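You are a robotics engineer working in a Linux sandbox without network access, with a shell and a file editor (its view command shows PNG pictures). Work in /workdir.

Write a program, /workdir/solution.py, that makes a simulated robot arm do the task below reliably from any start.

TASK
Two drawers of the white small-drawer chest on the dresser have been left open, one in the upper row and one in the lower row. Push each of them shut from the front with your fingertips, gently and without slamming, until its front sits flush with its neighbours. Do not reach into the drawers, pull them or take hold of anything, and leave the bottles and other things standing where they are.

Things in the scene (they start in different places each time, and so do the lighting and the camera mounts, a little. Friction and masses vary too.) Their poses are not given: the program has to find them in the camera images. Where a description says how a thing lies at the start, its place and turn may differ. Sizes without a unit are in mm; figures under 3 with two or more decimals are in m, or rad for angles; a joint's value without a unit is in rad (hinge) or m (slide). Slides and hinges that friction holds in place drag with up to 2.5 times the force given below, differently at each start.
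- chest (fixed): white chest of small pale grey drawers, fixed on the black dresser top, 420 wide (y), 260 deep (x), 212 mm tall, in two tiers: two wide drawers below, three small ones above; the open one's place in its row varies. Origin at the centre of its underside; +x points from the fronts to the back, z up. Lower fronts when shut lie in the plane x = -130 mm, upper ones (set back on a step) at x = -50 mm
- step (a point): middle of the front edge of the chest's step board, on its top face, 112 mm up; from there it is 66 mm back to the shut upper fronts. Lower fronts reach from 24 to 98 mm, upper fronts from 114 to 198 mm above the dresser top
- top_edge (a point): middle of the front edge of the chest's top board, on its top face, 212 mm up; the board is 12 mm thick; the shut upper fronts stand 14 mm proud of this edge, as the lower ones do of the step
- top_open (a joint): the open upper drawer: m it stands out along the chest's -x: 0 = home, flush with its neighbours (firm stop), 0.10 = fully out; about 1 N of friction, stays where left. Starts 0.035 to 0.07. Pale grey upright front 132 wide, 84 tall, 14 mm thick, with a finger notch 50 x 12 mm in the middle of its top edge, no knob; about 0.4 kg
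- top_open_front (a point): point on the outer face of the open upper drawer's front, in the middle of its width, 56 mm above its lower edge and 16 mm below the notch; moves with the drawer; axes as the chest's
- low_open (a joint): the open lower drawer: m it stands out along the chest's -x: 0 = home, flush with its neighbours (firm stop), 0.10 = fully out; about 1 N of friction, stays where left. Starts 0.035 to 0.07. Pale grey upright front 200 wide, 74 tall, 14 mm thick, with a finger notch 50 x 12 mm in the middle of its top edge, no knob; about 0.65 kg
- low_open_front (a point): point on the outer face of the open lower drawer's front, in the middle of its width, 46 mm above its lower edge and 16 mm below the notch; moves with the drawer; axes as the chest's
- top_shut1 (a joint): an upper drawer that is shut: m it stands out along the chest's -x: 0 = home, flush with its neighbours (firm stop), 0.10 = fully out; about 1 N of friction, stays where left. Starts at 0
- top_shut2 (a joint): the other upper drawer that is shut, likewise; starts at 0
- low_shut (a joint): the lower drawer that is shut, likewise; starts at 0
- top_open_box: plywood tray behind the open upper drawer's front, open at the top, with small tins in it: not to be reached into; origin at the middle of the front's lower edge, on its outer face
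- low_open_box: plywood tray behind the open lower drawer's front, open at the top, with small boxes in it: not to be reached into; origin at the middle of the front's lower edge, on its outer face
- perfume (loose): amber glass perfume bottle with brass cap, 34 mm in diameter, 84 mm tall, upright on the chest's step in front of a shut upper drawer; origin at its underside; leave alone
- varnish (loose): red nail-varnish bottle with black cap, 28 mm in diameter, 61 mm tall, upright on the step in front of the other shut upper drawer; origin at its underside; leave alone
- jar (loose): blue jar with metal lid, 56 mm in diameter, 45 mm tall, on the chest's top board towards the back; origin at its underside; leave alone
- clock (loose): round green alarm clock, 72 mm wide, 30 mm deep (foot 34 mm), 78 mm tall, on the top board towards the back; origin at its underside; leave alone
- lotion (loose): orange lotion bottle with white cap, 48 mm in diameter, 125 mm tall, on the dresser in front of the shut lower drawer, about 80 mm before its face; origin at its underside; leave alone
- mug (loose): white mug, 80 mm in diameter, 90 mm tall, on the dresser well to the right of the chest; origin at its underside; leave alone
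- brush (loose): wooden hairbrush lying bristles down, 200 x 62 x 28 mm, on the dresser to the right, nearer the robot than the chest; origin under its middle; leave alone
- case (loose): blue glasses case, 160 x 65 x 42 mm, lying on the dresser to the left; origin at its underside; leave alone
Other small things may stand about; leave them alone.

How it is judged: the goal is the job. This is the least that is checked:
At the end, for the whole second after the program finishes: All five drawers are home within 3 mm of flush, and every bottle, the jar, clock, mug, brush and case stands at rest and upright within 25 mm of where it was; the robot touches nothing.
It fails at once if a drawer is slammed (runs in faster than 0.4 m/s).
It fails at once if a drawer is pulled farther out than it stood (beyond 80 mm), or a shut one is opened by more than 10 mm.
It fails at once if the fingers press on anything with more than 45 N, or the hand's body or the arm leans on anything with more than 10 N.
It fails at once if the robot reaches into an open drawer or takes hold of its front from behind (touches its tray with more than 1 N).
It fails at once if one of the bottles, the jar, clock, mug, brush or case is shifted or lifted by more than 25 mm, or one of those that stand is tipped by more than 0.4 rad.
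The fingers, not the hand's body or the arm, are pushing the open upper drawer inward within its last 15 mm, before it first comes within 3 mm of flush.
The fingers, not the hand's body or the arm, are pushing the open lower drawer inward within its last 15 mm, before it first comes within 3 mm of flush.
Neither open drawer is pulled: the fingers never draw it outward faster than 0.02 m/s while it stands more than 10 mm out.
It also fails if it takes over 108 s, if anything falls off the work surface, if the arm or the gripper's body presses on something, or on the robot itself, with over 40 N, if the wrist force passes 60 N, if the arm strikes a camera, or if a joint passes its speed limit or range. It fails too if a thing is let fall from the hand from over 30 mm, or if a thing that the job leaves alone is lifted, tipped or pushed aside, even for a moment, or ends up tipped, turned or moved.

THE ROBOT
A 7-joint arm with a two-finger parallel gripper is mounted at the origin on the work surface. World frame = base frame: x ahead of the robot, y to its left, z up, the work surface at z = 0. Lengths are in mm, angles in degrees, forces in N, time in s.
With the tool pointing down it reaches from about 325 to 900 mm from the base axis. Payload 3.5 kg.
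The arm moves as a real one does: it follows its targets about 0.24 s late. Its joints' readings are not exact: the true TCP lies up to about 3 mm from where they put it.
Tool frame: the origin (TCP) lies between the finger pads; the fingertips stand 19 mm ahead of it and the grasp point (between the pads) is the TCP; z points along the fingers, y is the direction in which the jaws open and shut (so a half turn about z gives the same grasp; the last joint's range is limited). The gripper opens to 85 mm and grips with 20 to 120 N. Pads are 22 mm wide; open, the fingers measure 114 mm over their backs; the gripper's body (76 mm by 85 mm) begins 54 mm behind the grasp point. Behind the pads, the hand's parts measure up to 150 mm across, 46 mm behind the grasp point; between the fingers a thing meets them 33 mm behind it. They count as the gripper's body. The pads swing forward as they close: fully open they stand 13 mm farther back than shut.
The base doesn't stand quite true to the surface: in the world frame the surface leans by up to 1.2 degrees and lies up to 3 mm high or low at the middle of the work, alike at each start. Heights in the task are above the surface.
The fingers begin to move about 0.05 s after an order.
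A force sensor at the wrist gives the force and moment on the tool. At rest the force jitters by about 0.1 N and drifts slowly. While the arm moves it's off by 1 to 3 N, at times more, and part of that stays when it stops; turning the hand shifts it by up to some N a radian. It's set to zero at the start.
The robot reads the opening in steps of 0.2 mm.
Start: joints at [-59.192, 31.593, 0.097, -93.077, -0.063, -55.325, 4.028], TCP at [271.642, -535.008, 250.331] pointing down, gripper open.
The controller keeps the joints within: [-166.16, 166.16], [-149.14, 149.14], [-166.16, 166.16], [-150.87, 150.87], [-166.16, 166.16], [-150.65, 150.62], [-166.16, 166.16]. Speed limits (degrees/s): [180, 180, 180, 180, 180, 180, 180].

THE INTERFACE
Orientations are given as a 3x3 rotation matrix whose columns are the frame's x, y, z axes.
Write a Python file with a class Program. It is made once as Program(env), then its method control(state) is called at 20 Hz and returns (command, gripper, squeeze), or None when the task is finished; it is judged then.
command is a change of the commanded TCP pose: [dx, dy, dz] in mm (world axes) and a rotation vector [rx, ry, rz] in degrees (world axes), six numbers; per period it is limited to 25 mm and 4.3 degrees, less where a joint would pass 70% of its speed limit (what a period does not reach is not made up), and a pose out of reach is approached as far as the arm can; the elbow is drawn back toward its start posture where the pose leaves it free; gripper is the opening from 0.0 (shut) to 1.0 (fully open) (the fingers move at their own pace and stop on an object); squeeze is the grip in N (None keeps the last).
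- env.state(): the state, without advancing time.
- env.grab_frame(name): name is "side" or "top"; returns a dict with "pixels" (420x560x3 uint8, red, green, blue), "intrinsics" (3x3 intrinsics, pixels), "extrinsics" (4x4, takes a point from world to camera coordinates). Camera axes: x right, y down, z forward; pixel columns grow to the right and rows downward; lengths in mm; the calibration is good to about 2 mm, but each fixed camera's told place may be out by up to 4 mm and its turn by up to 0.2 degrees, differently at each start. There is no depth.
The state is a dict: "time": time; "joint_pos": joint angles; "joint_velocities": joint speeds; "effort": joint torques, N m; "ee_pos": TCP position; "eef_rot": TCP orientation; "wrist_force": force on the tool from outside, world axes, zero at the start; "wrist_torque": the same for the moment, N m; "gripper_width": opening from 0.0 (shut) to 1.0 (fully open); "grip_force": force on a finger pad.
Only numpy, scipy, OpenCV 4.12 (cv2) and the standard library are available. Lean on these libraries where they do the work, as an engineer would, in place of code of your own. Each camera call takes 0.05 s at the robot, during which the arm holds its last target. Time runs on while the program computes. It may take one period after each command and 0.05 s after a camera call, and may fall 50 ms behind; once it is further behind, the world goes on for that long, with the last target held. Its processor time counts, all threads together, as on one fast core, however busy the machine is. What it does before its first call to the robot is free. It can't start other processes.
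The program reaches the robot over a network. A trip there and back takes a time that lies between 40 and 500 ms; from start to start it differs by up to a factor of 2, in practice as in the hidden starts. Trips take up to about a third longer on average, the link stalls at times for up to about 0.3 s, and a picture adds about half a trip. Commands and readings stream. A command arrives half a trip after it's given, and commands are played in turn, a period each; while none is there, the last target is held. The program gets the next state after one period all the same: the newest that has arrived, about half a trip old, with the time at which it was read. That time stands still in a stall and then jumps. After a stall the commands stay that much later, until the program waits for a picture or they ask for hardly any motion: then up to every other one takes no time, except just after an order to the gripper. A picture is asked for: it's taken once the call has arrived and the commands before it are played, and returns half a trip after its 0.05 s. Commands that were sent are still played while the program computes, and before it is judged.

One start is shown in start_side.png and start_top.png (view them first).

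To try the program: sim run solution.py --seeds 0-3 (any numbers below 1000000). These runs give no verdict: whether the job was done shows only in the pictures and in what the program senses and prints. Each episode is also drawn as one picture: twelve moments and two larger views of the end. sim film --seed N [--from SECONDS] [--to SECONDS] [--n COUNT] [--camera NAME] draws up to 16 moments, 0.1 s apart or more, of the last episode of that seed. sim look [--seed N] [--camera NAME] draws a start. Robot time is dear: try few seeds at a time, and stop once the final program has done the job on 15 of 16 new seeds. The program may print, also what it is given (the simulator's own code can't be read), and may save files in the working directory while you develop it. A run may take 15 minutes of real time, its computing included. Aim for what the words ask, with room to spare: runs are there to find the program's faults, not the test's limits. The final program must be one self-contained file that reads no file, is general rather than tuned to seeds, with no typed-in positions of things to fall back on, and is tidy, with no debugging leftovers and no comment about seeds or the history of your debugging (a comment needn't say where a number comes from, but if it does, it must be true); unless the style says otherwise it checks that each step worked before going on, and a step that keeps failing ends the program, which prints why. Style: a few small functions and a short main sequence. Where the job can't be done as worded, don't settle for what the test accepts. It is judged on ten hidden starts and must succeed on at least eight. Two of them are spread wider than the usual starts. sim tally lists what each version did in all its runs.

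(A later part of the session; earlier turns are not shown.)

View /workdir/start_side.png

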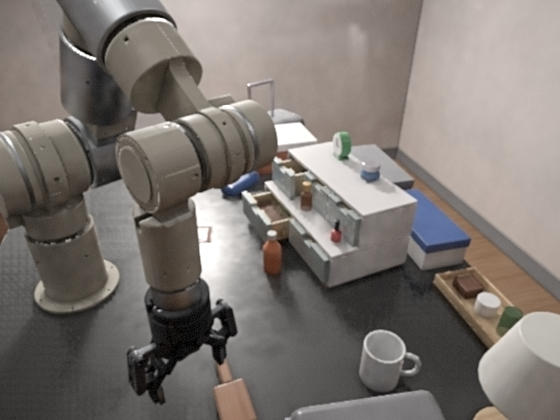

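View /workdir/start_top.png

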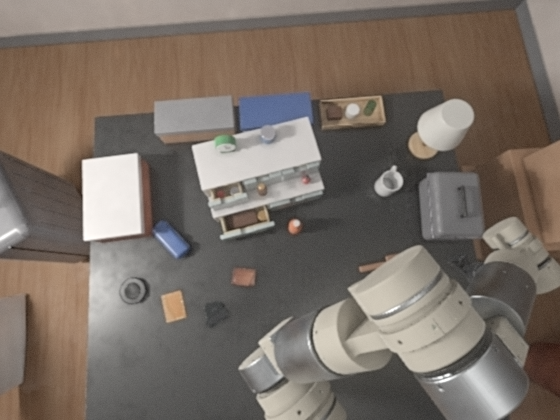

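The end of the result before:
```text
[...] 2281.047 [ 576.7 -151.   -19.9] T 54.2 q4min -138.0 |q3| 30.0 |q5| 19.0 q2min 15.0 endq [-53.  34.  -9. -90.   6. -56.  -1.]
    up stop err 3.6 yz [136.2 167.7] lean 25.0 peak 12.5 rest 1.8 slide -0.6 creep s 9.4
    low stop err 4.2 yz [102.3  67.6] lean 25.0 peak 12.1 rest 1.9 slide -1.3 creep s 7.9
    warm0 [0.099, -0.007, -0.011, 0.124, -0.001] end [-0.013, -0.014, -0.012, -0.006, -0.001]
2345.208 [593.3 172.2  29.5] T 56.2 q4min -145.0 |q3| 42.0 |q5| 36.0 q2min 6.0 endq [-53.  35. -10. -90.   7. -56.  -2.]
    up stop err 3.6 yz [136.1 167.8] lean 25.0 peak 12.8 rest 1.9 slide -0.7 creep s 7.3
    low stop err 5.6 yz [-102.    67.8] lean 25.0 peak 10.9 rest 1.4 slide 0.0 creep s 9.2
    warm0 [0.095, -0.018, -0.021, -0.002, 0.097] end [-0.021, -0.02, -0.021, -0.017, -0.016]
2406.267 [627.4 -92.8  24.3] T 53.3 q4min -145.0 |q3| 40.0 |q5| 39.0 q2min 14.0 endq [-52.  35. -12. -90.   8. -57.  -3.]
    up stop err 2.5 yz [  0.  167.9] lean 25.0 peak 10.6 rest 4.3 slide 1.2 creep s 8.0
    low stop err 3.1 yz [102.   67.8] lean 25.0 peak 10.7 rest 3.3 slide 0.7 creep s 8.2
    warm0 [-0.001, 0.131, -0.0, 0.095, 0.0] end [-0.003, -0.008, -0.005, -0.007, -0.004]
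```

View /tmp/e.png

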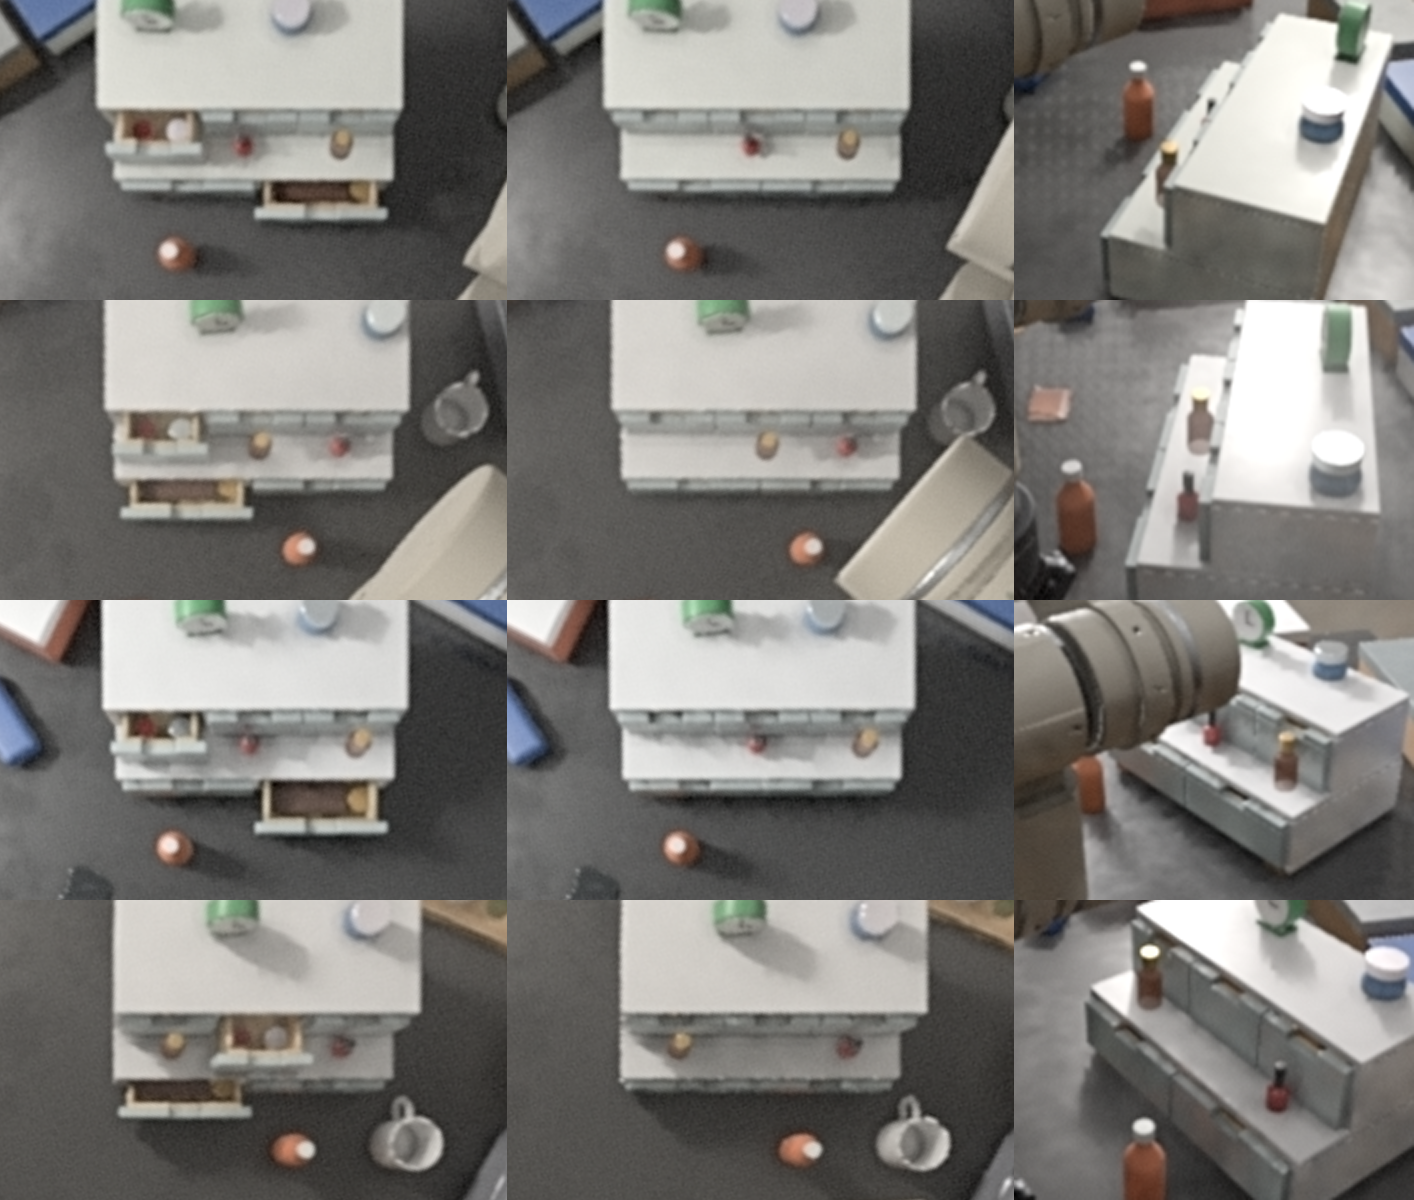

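```bash
cd /workdir; sim run dev/logged.py --seeds 500-503 | grep -v drawn; python3 dev/rep.py 4; cp /tmp/e.png /tmp/e1.png; sim run dev/logged.py --seeds 504-507 | grep -v drawn; python3 dev/rep.py 4
```

View /tmp/e1.png

View /tmp/e.png

```text
seed 500: ran (48.75 s, 0.17 s of it while the program computed)
  peaks (forces smoothed over 0.04 s; joint_speed as a share of its limit): {'wrist_N': 12.81, 'joint_speed': 0.35}
  printed:
    Done: both drawers were pushed to their stops and look shut.
    log 1799222479.021
seed 501: ran (56.4 s, 0.17 s of it while the program computed)
  peaks (forces smoothed over 0.04 s; joint_speed as a share of its limit): {'wrist_N': 12.22, 'joint_speed': 0.31}
  printed:
    Done: both drawers were pushed to their stops and look shut.
    log 1799222484.499
seed 502: ran (46.23 s, 0.18 s of it while the program computed)
  peaks (forces smoothed over 0.04 s; joint_speed as a share of its limit): {'wrist_N': 12.12, 'joint_speed': 0.33}
  printed:
    Done: both drawers were pushed to their stops and look shut.
    log 1799222476.318
seed 503: ran (57.77 s, 0.17 s of it while the program computed)
  peaks (forces smoothed over 0.04 s; joint_speed as a share of its limit): {'wrist_N': 13.28, 'joint_speed': 0.34}
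  printed:
    Done: both drawers were pushed to their stops and look shut.
    log 1799222485.530
4 run
2476.318 [683.3  31.9   9.2] T 43.8 q4min -143.0 |q3| 31.0 |q5| 25.0 q2min 18.0 endq [-53.  34.  -9. -90.   6. -56.  -1.]
    up stop err -1.3 yz [  0.2 167.8] lean 25.0 peak 11.9 rest -0.2 slide -2.4 creep s 4.1
    low stop err -0.0 yz [-102.    67.8] lean 25.0 peak 12.2 rest 0.1 slide -2.6 creep s 4.7
    warm0 [-0.014, 0.116, -0.016, -0.009, 0.128] end [-0.019, -0.023, -0.017, -0.022, -0.023]
2479.021 [652.9  66.2   7.2] T 45.9 q4min -146.0 |q3| 25.0 |q5| 23.0 q2min 12.0 endq [-53.  34.  -9. -90.   6. -56.  -1.]
    up stop err -3.0 yz [135.8 167.9] lean 25.0 peak 11.8 rest 1.3 slide -3.0 creep s 4.2
    low stop err -1.7 yz [-102.1   67.7] lean 25.0 peak 10.8 rest 0.3 slide -3.0 creep s 4.8
    warm0 [0.086, -0.014, -0.014, -0.007, 0.078] end [-0.015, -0.016, -0.017, -0.009, -0.015]
2484.499 [631.3  -2.8   0.7] T 53.9 q4min -146.0 |q3| 22.0 |q5| 25.0 q2min 15.0 endq [-53.  34.  -9. -90.   6. -56.  -1.]
    up stop err 9.3 yz [-136.   167.8] lean 25.0 peak 11.9 rest 1.9 slide -0.4 creep s 9.2
    low stop err 10.0 yz [-102.    67.8] lean 25.0 peak 11.7 rest 2.3 slide -1.2 creep s 9.8
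    warm0 [-0.025, -0.024, 0.114, -0.012, 0.132] end [-0.027, -0.026, -0.029, -0.026, -0.025]
2485.530 [692.4 -33.6   8. ] T 54.7 q4min -144.0 |q3| 19.0 |q5| 15.0 q2min 16.0 endq [-53.  35. -10. -90.   7. -56.  -2.]
    up stop err 3.4 yz [135.9 167.8] lean 25.0 peak 12.7 rest 1.1 slide -2.6 creep s 8.2
    low stop err 4.2 yz [101.9  67.7] lean 25.0 peak 11.3 rest 0.4 slide -2.8 creep s 8.7
    warm0 [0.104, -0.016, -0.016, 0.114, -0.009] end [-0.017, -0.019, -0.016, -0.018, -0.009]
seed 504: ran (49.54 s, 0.17 s of it while the program computed)
  peaks (forces smoothed over 0.04 s; joint_speed as a share of its limit): {'wrist_N': 12.8, 'joint_speed': 0.34}
  printed:
    Done: both drawers were pushed to their stops and look shut.
    log 1799222542.416
seed 505: ran (56.36 s, 0.2 s of it while the program computed)
  peaks (forces smoothed over 0.04 s; joint_speed as a share of its limit): {'wrist_N': 13.63, 'joint_speed': 0.32}
  printed:
    Done: both drawers were pushed to their stops and look shut.
    log 1799222547.913
seed 506: ran (56.63 s, 0.16 s of it while the program computed)
  peaks (forces smoothed over 0.04 s; joint_speed as a share of its limit): {'wrist_N': 13.09, 'joint_speed': 0.31}
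  printed:
    Done: both drawers were pushed to their stops and look shut.
    log 1799222547.577
seed 507: ran (50.91 s, 0.17 s of it while the program computed)
  peaks (forces smoothed over 0.04 s; joint_speed as a share of its limit): {'wrist_N': 11.95, 'joint_speed': 0.33}
  printed:
    Done: both drawers were pushed to their stops and look shut.
    log 1799222541.604
4 run
2541.604 [710.4   2.8  -4.5] T 48.3 q4min -142.0 |q3| 15.0 |q5| 15.0 q2min 21.0 endq [-54.  34.  -9. -91.   6. -56.  -1.]
    up stop err 2.2 yz [-135.9  167.8] lean 25.0 peak 12.3 rest 0.9 slide -2.7 creep s 6.2
    low stop err 3.0 yz [-102.1   67.8] lean 25.0 peak 10.8 rest -0.0 slide -2.4 creep s 7.0
    warm0 [-0.017, -0.012, 0.132, -0.007, 0.126] end [-0.016, -0.016, -0.016, -0.012, -0.011]
2542.416 [695.5 -85.6  -9.6] T 46.8 q4min -135.0 |q3| 18.0 |q5| 19.0 q2min 20.0 endq [-54.  34.  -9. -90.   6. -56.  -1.]
    up stop err -0.5 yz [ -0.3 167.8] lean 25.0 peak 12.5 rest 0.4 slide -2.4 creep s 5.2
    low stop err -0.3 yz [102.   67.7] lean 25.0 peak 13.7 rest -0.0 slide -4.0 creep s 4.8
    warm0 [-0.013, 0.119, -0.009, 0.133, -0.013] end [-0.021, -0.022, -0.023, -0.014, -0.011]
2547.577 [616.1  87.5  24.2] T 53.5 q4min -145.0 |q3| 23.0 |q5| 19.0 q2min 8.0 endq [-51.  35. -12. -89.   9. -57.  -3.]
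    up stop err 1.6 yz [135.9 167.8] lean 25.0 peak 11.9 rest 1.9 slide -1.5 creep s 7.1
    low stop err 2.4 yz [101.9  67.7] lean 25.0 peak 11.5 rest 2.3 slide -1.6 creep s 8.0
    warm0 [0.119, -0.01, -0.009, 0.127, -0.003] end [-0.014, -0.014, -0.009, -0.009, -0.002]
2547.913 [700.7  82.4  -1.3] T 53.2 q4min -129.0 |q3| 24.0 |q5| 19.0 q2min 15.0 endq [-53.  34.  -9. -90.   7. -56.  -2.]
    up stop err 0.9 yz [135.9 167.9] lean 25.0 peak 14.2 rest -0.7 slide -3.9 creep s 7.0
    low stop err 1.4 yz [102.   67.8] lean 25.0 peak 14.3 rest -1.0 slide -4.4 creep s 7.1
    warm0 [0.12, -0.017, -0.011, 0.158, -0.006] end [-0.019, -0.019, -0.014, -0.016, -0.016]
```

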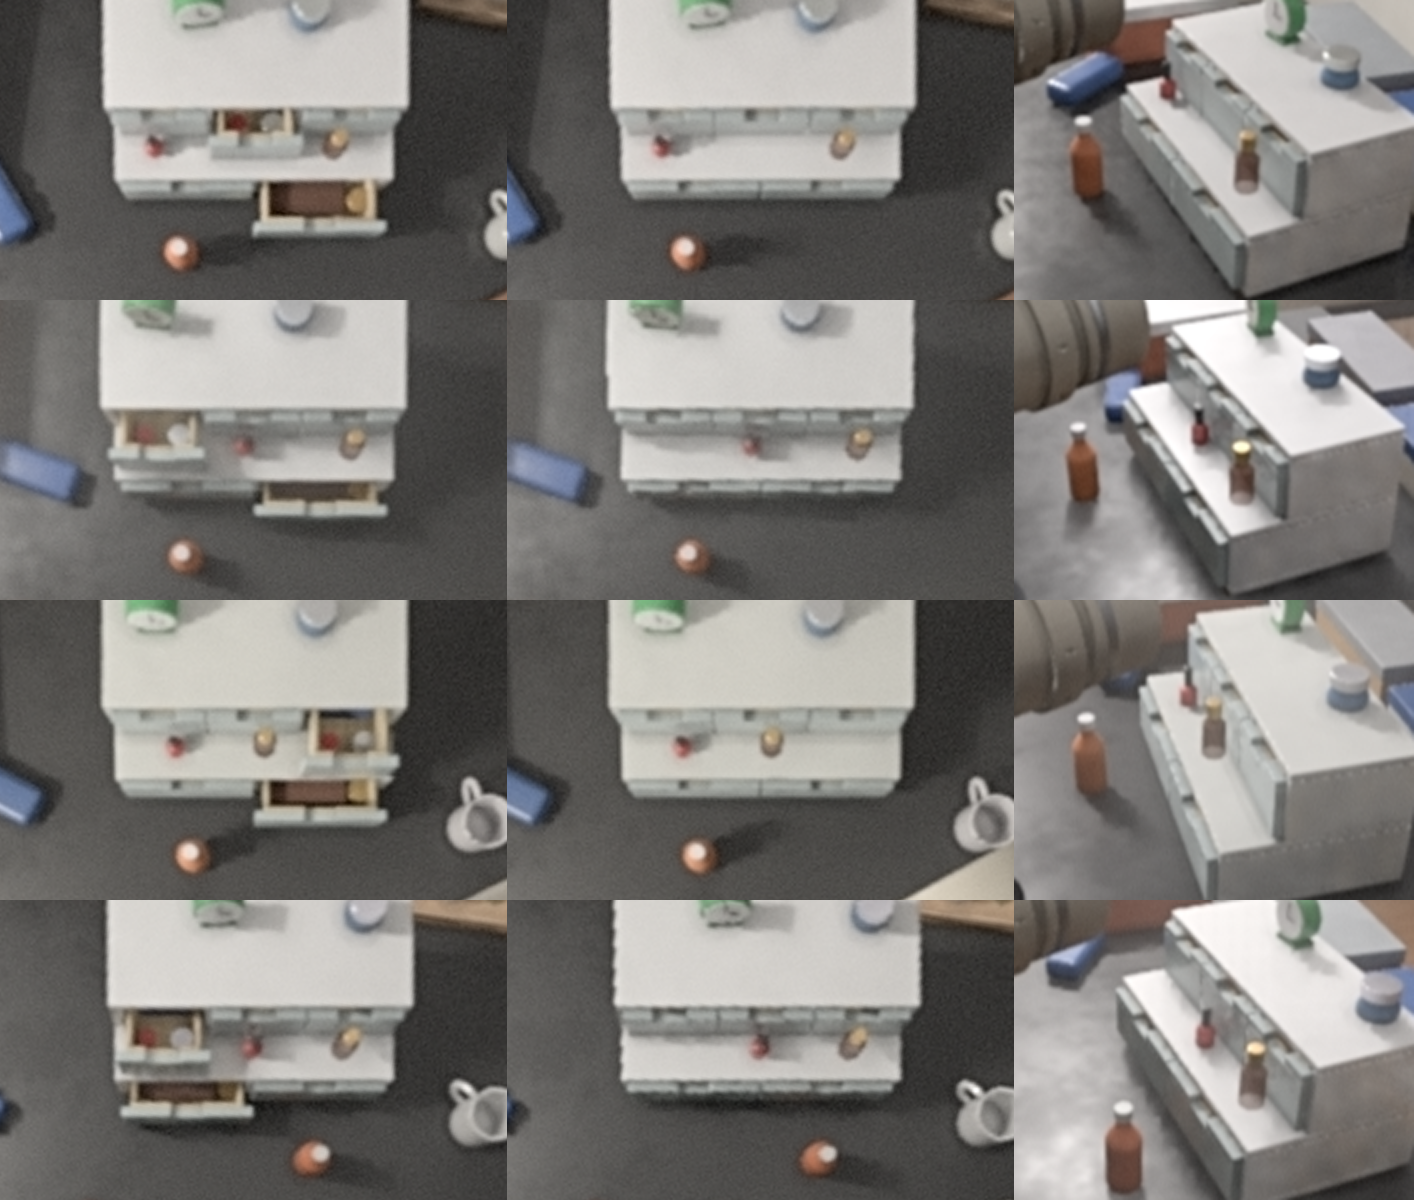

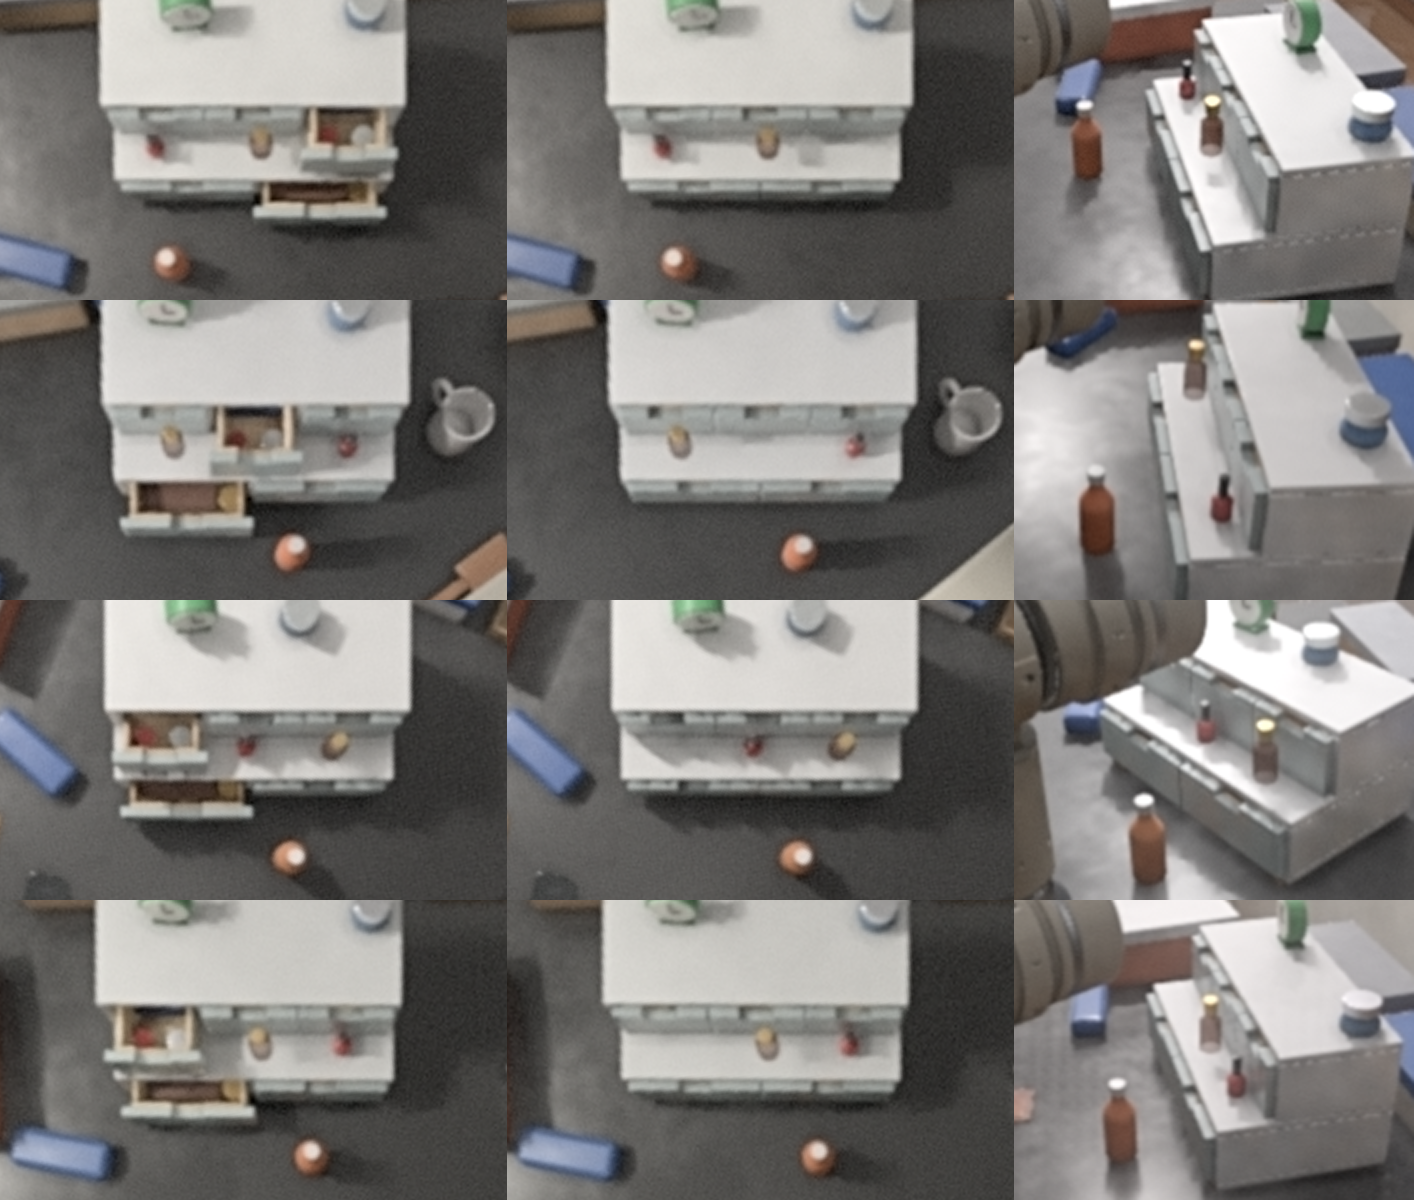

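```bash
cd /workdir; sim run solution.py --seeds 508-511 | tee /tmp/o.txt; python3 -c "
import cv2,re,numpy as np
F=re.findall(r'picture: (\S+)',open('/tmp/o.txt').read())
R=[]
for f in F:
    a=cv2.imread(f); R.append(np.hstack([cv2.resize(a[:225,:300],(600,450)),a[675:1125]]))
cv2.imwrite('/tmp/f.png',np.vstack(R))"; sim tally
```

View /tmp/f.png

```text
seed 508: ran (53.62 s, 0.18 s of it while the program computed)
  peaks (forces smoothed over 0.04 s; joint_speed as a share of its limit): {'wrist_N': 15.26, 'joint_speed': 0.34}
  printed:
    Done: both drawers were pushed to their stops and look shut.
seed 509: ran (59.58 s, 0.17 s of it while the program computed)
  peaks (forces smoothed over 0.04 s; joint_speed as a share of its limit): {'wrist_N': 14.83, 'joint_speed': 0.35}
  printed:
    Done: both drawers were pushed to their stops and look shut.
seed 510: ran (59.82 s, 0.15 s of it while the program computed)
  peaks (forces smoothed over 0.04 s; joint_speed as a share of its limit): {'wrist_N': 13.15, 'joint_speed': 0.29}
  printed:
    Done: both drawers were pushed to their stops and look shut.
seed 511: ran (56.29 s, 0.16 s of it while the program computed)
  peaks (forces smoothed over 0.04 s; joint_speed as a share of its limit): {'wrist_N': 11.12, 'joint_speed': 0.25}
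  printed:
    Done: both drawers were pushed to their stops and look shut.
seed 508 drawn, picture: /workdir/pics/film_38_508.png
seed 509 drawn, picture: /workdir/pics/film_38_509.png
seed 510 drawn, picture: /workdir/pics/film_38_510.png
seed 511 drawn, picture: /workdir/pics/film_38_511.png
4 run
version 1, dev/cap.py: 2 runs, on seeds 0-1; peak wrist force 0 N, highest fall 0 mm, largest shift of a thing to be left alone 0 mm
version 2, dev/cap.py: 14 runs, on seeds 2-15; peak wrist force 0 N, highest fall 0 mm, largest shift of a thing to be left alone 0 mm
version 3, dev/logged.py: 1 runs, on seeds 0; peak wrist force 24 N, highest fall 0 mm, largest shift of a thing to be left alone 0 mm
version 4, dev/logged.py: 1 runs, on seeds 10; peak wrist force 16 N, highest fall 0 mm, largest shift of a thing to be left alone 0 mm
version 5, dev/logged.py: 4 runs, on seeds 7-8,14-15; peak wrist force 14 N, highest fall 0 mm, largest shift of a thing to be left alone 0 mm
version 6, dev/logged.py: 12 runs, on seeds 208,224-225,229,500-507; peak wrist force 14 N, highest fall 0 mm, largest shift of a thing to be left alone 0 mm
version 7, solution.py as it stands: 4 runs, on seeds 508-511; peak wrist force 15 N, highest fall 0 mm, largest shift of a thing to be left alone 0 mm
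```

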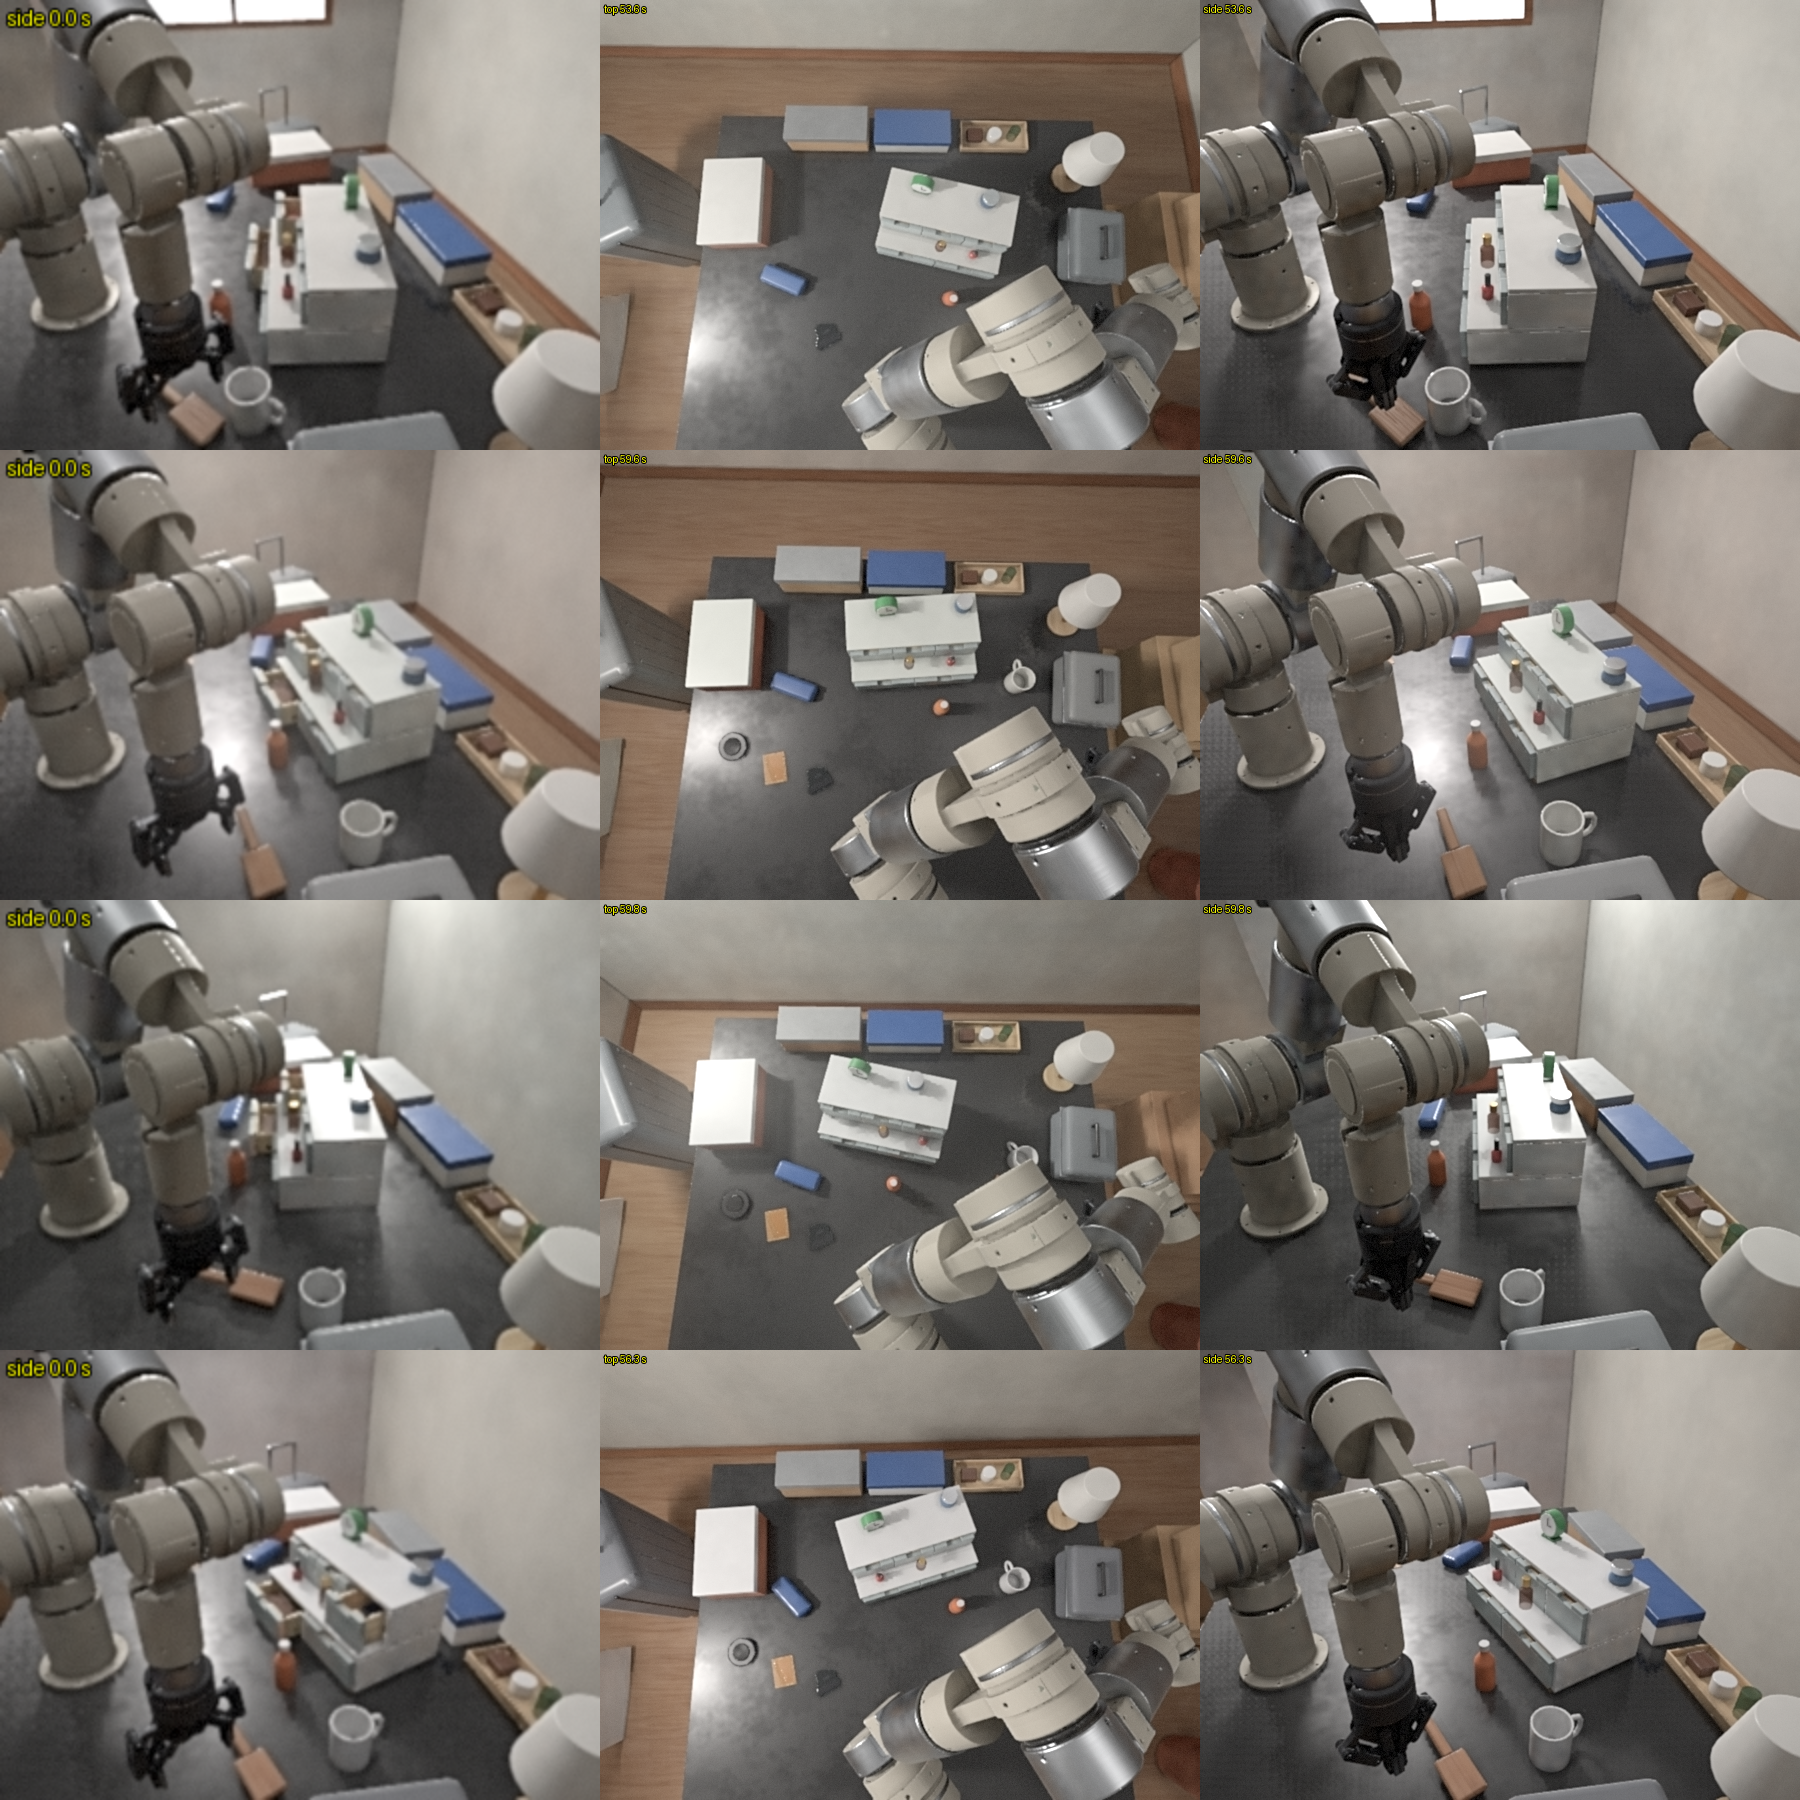

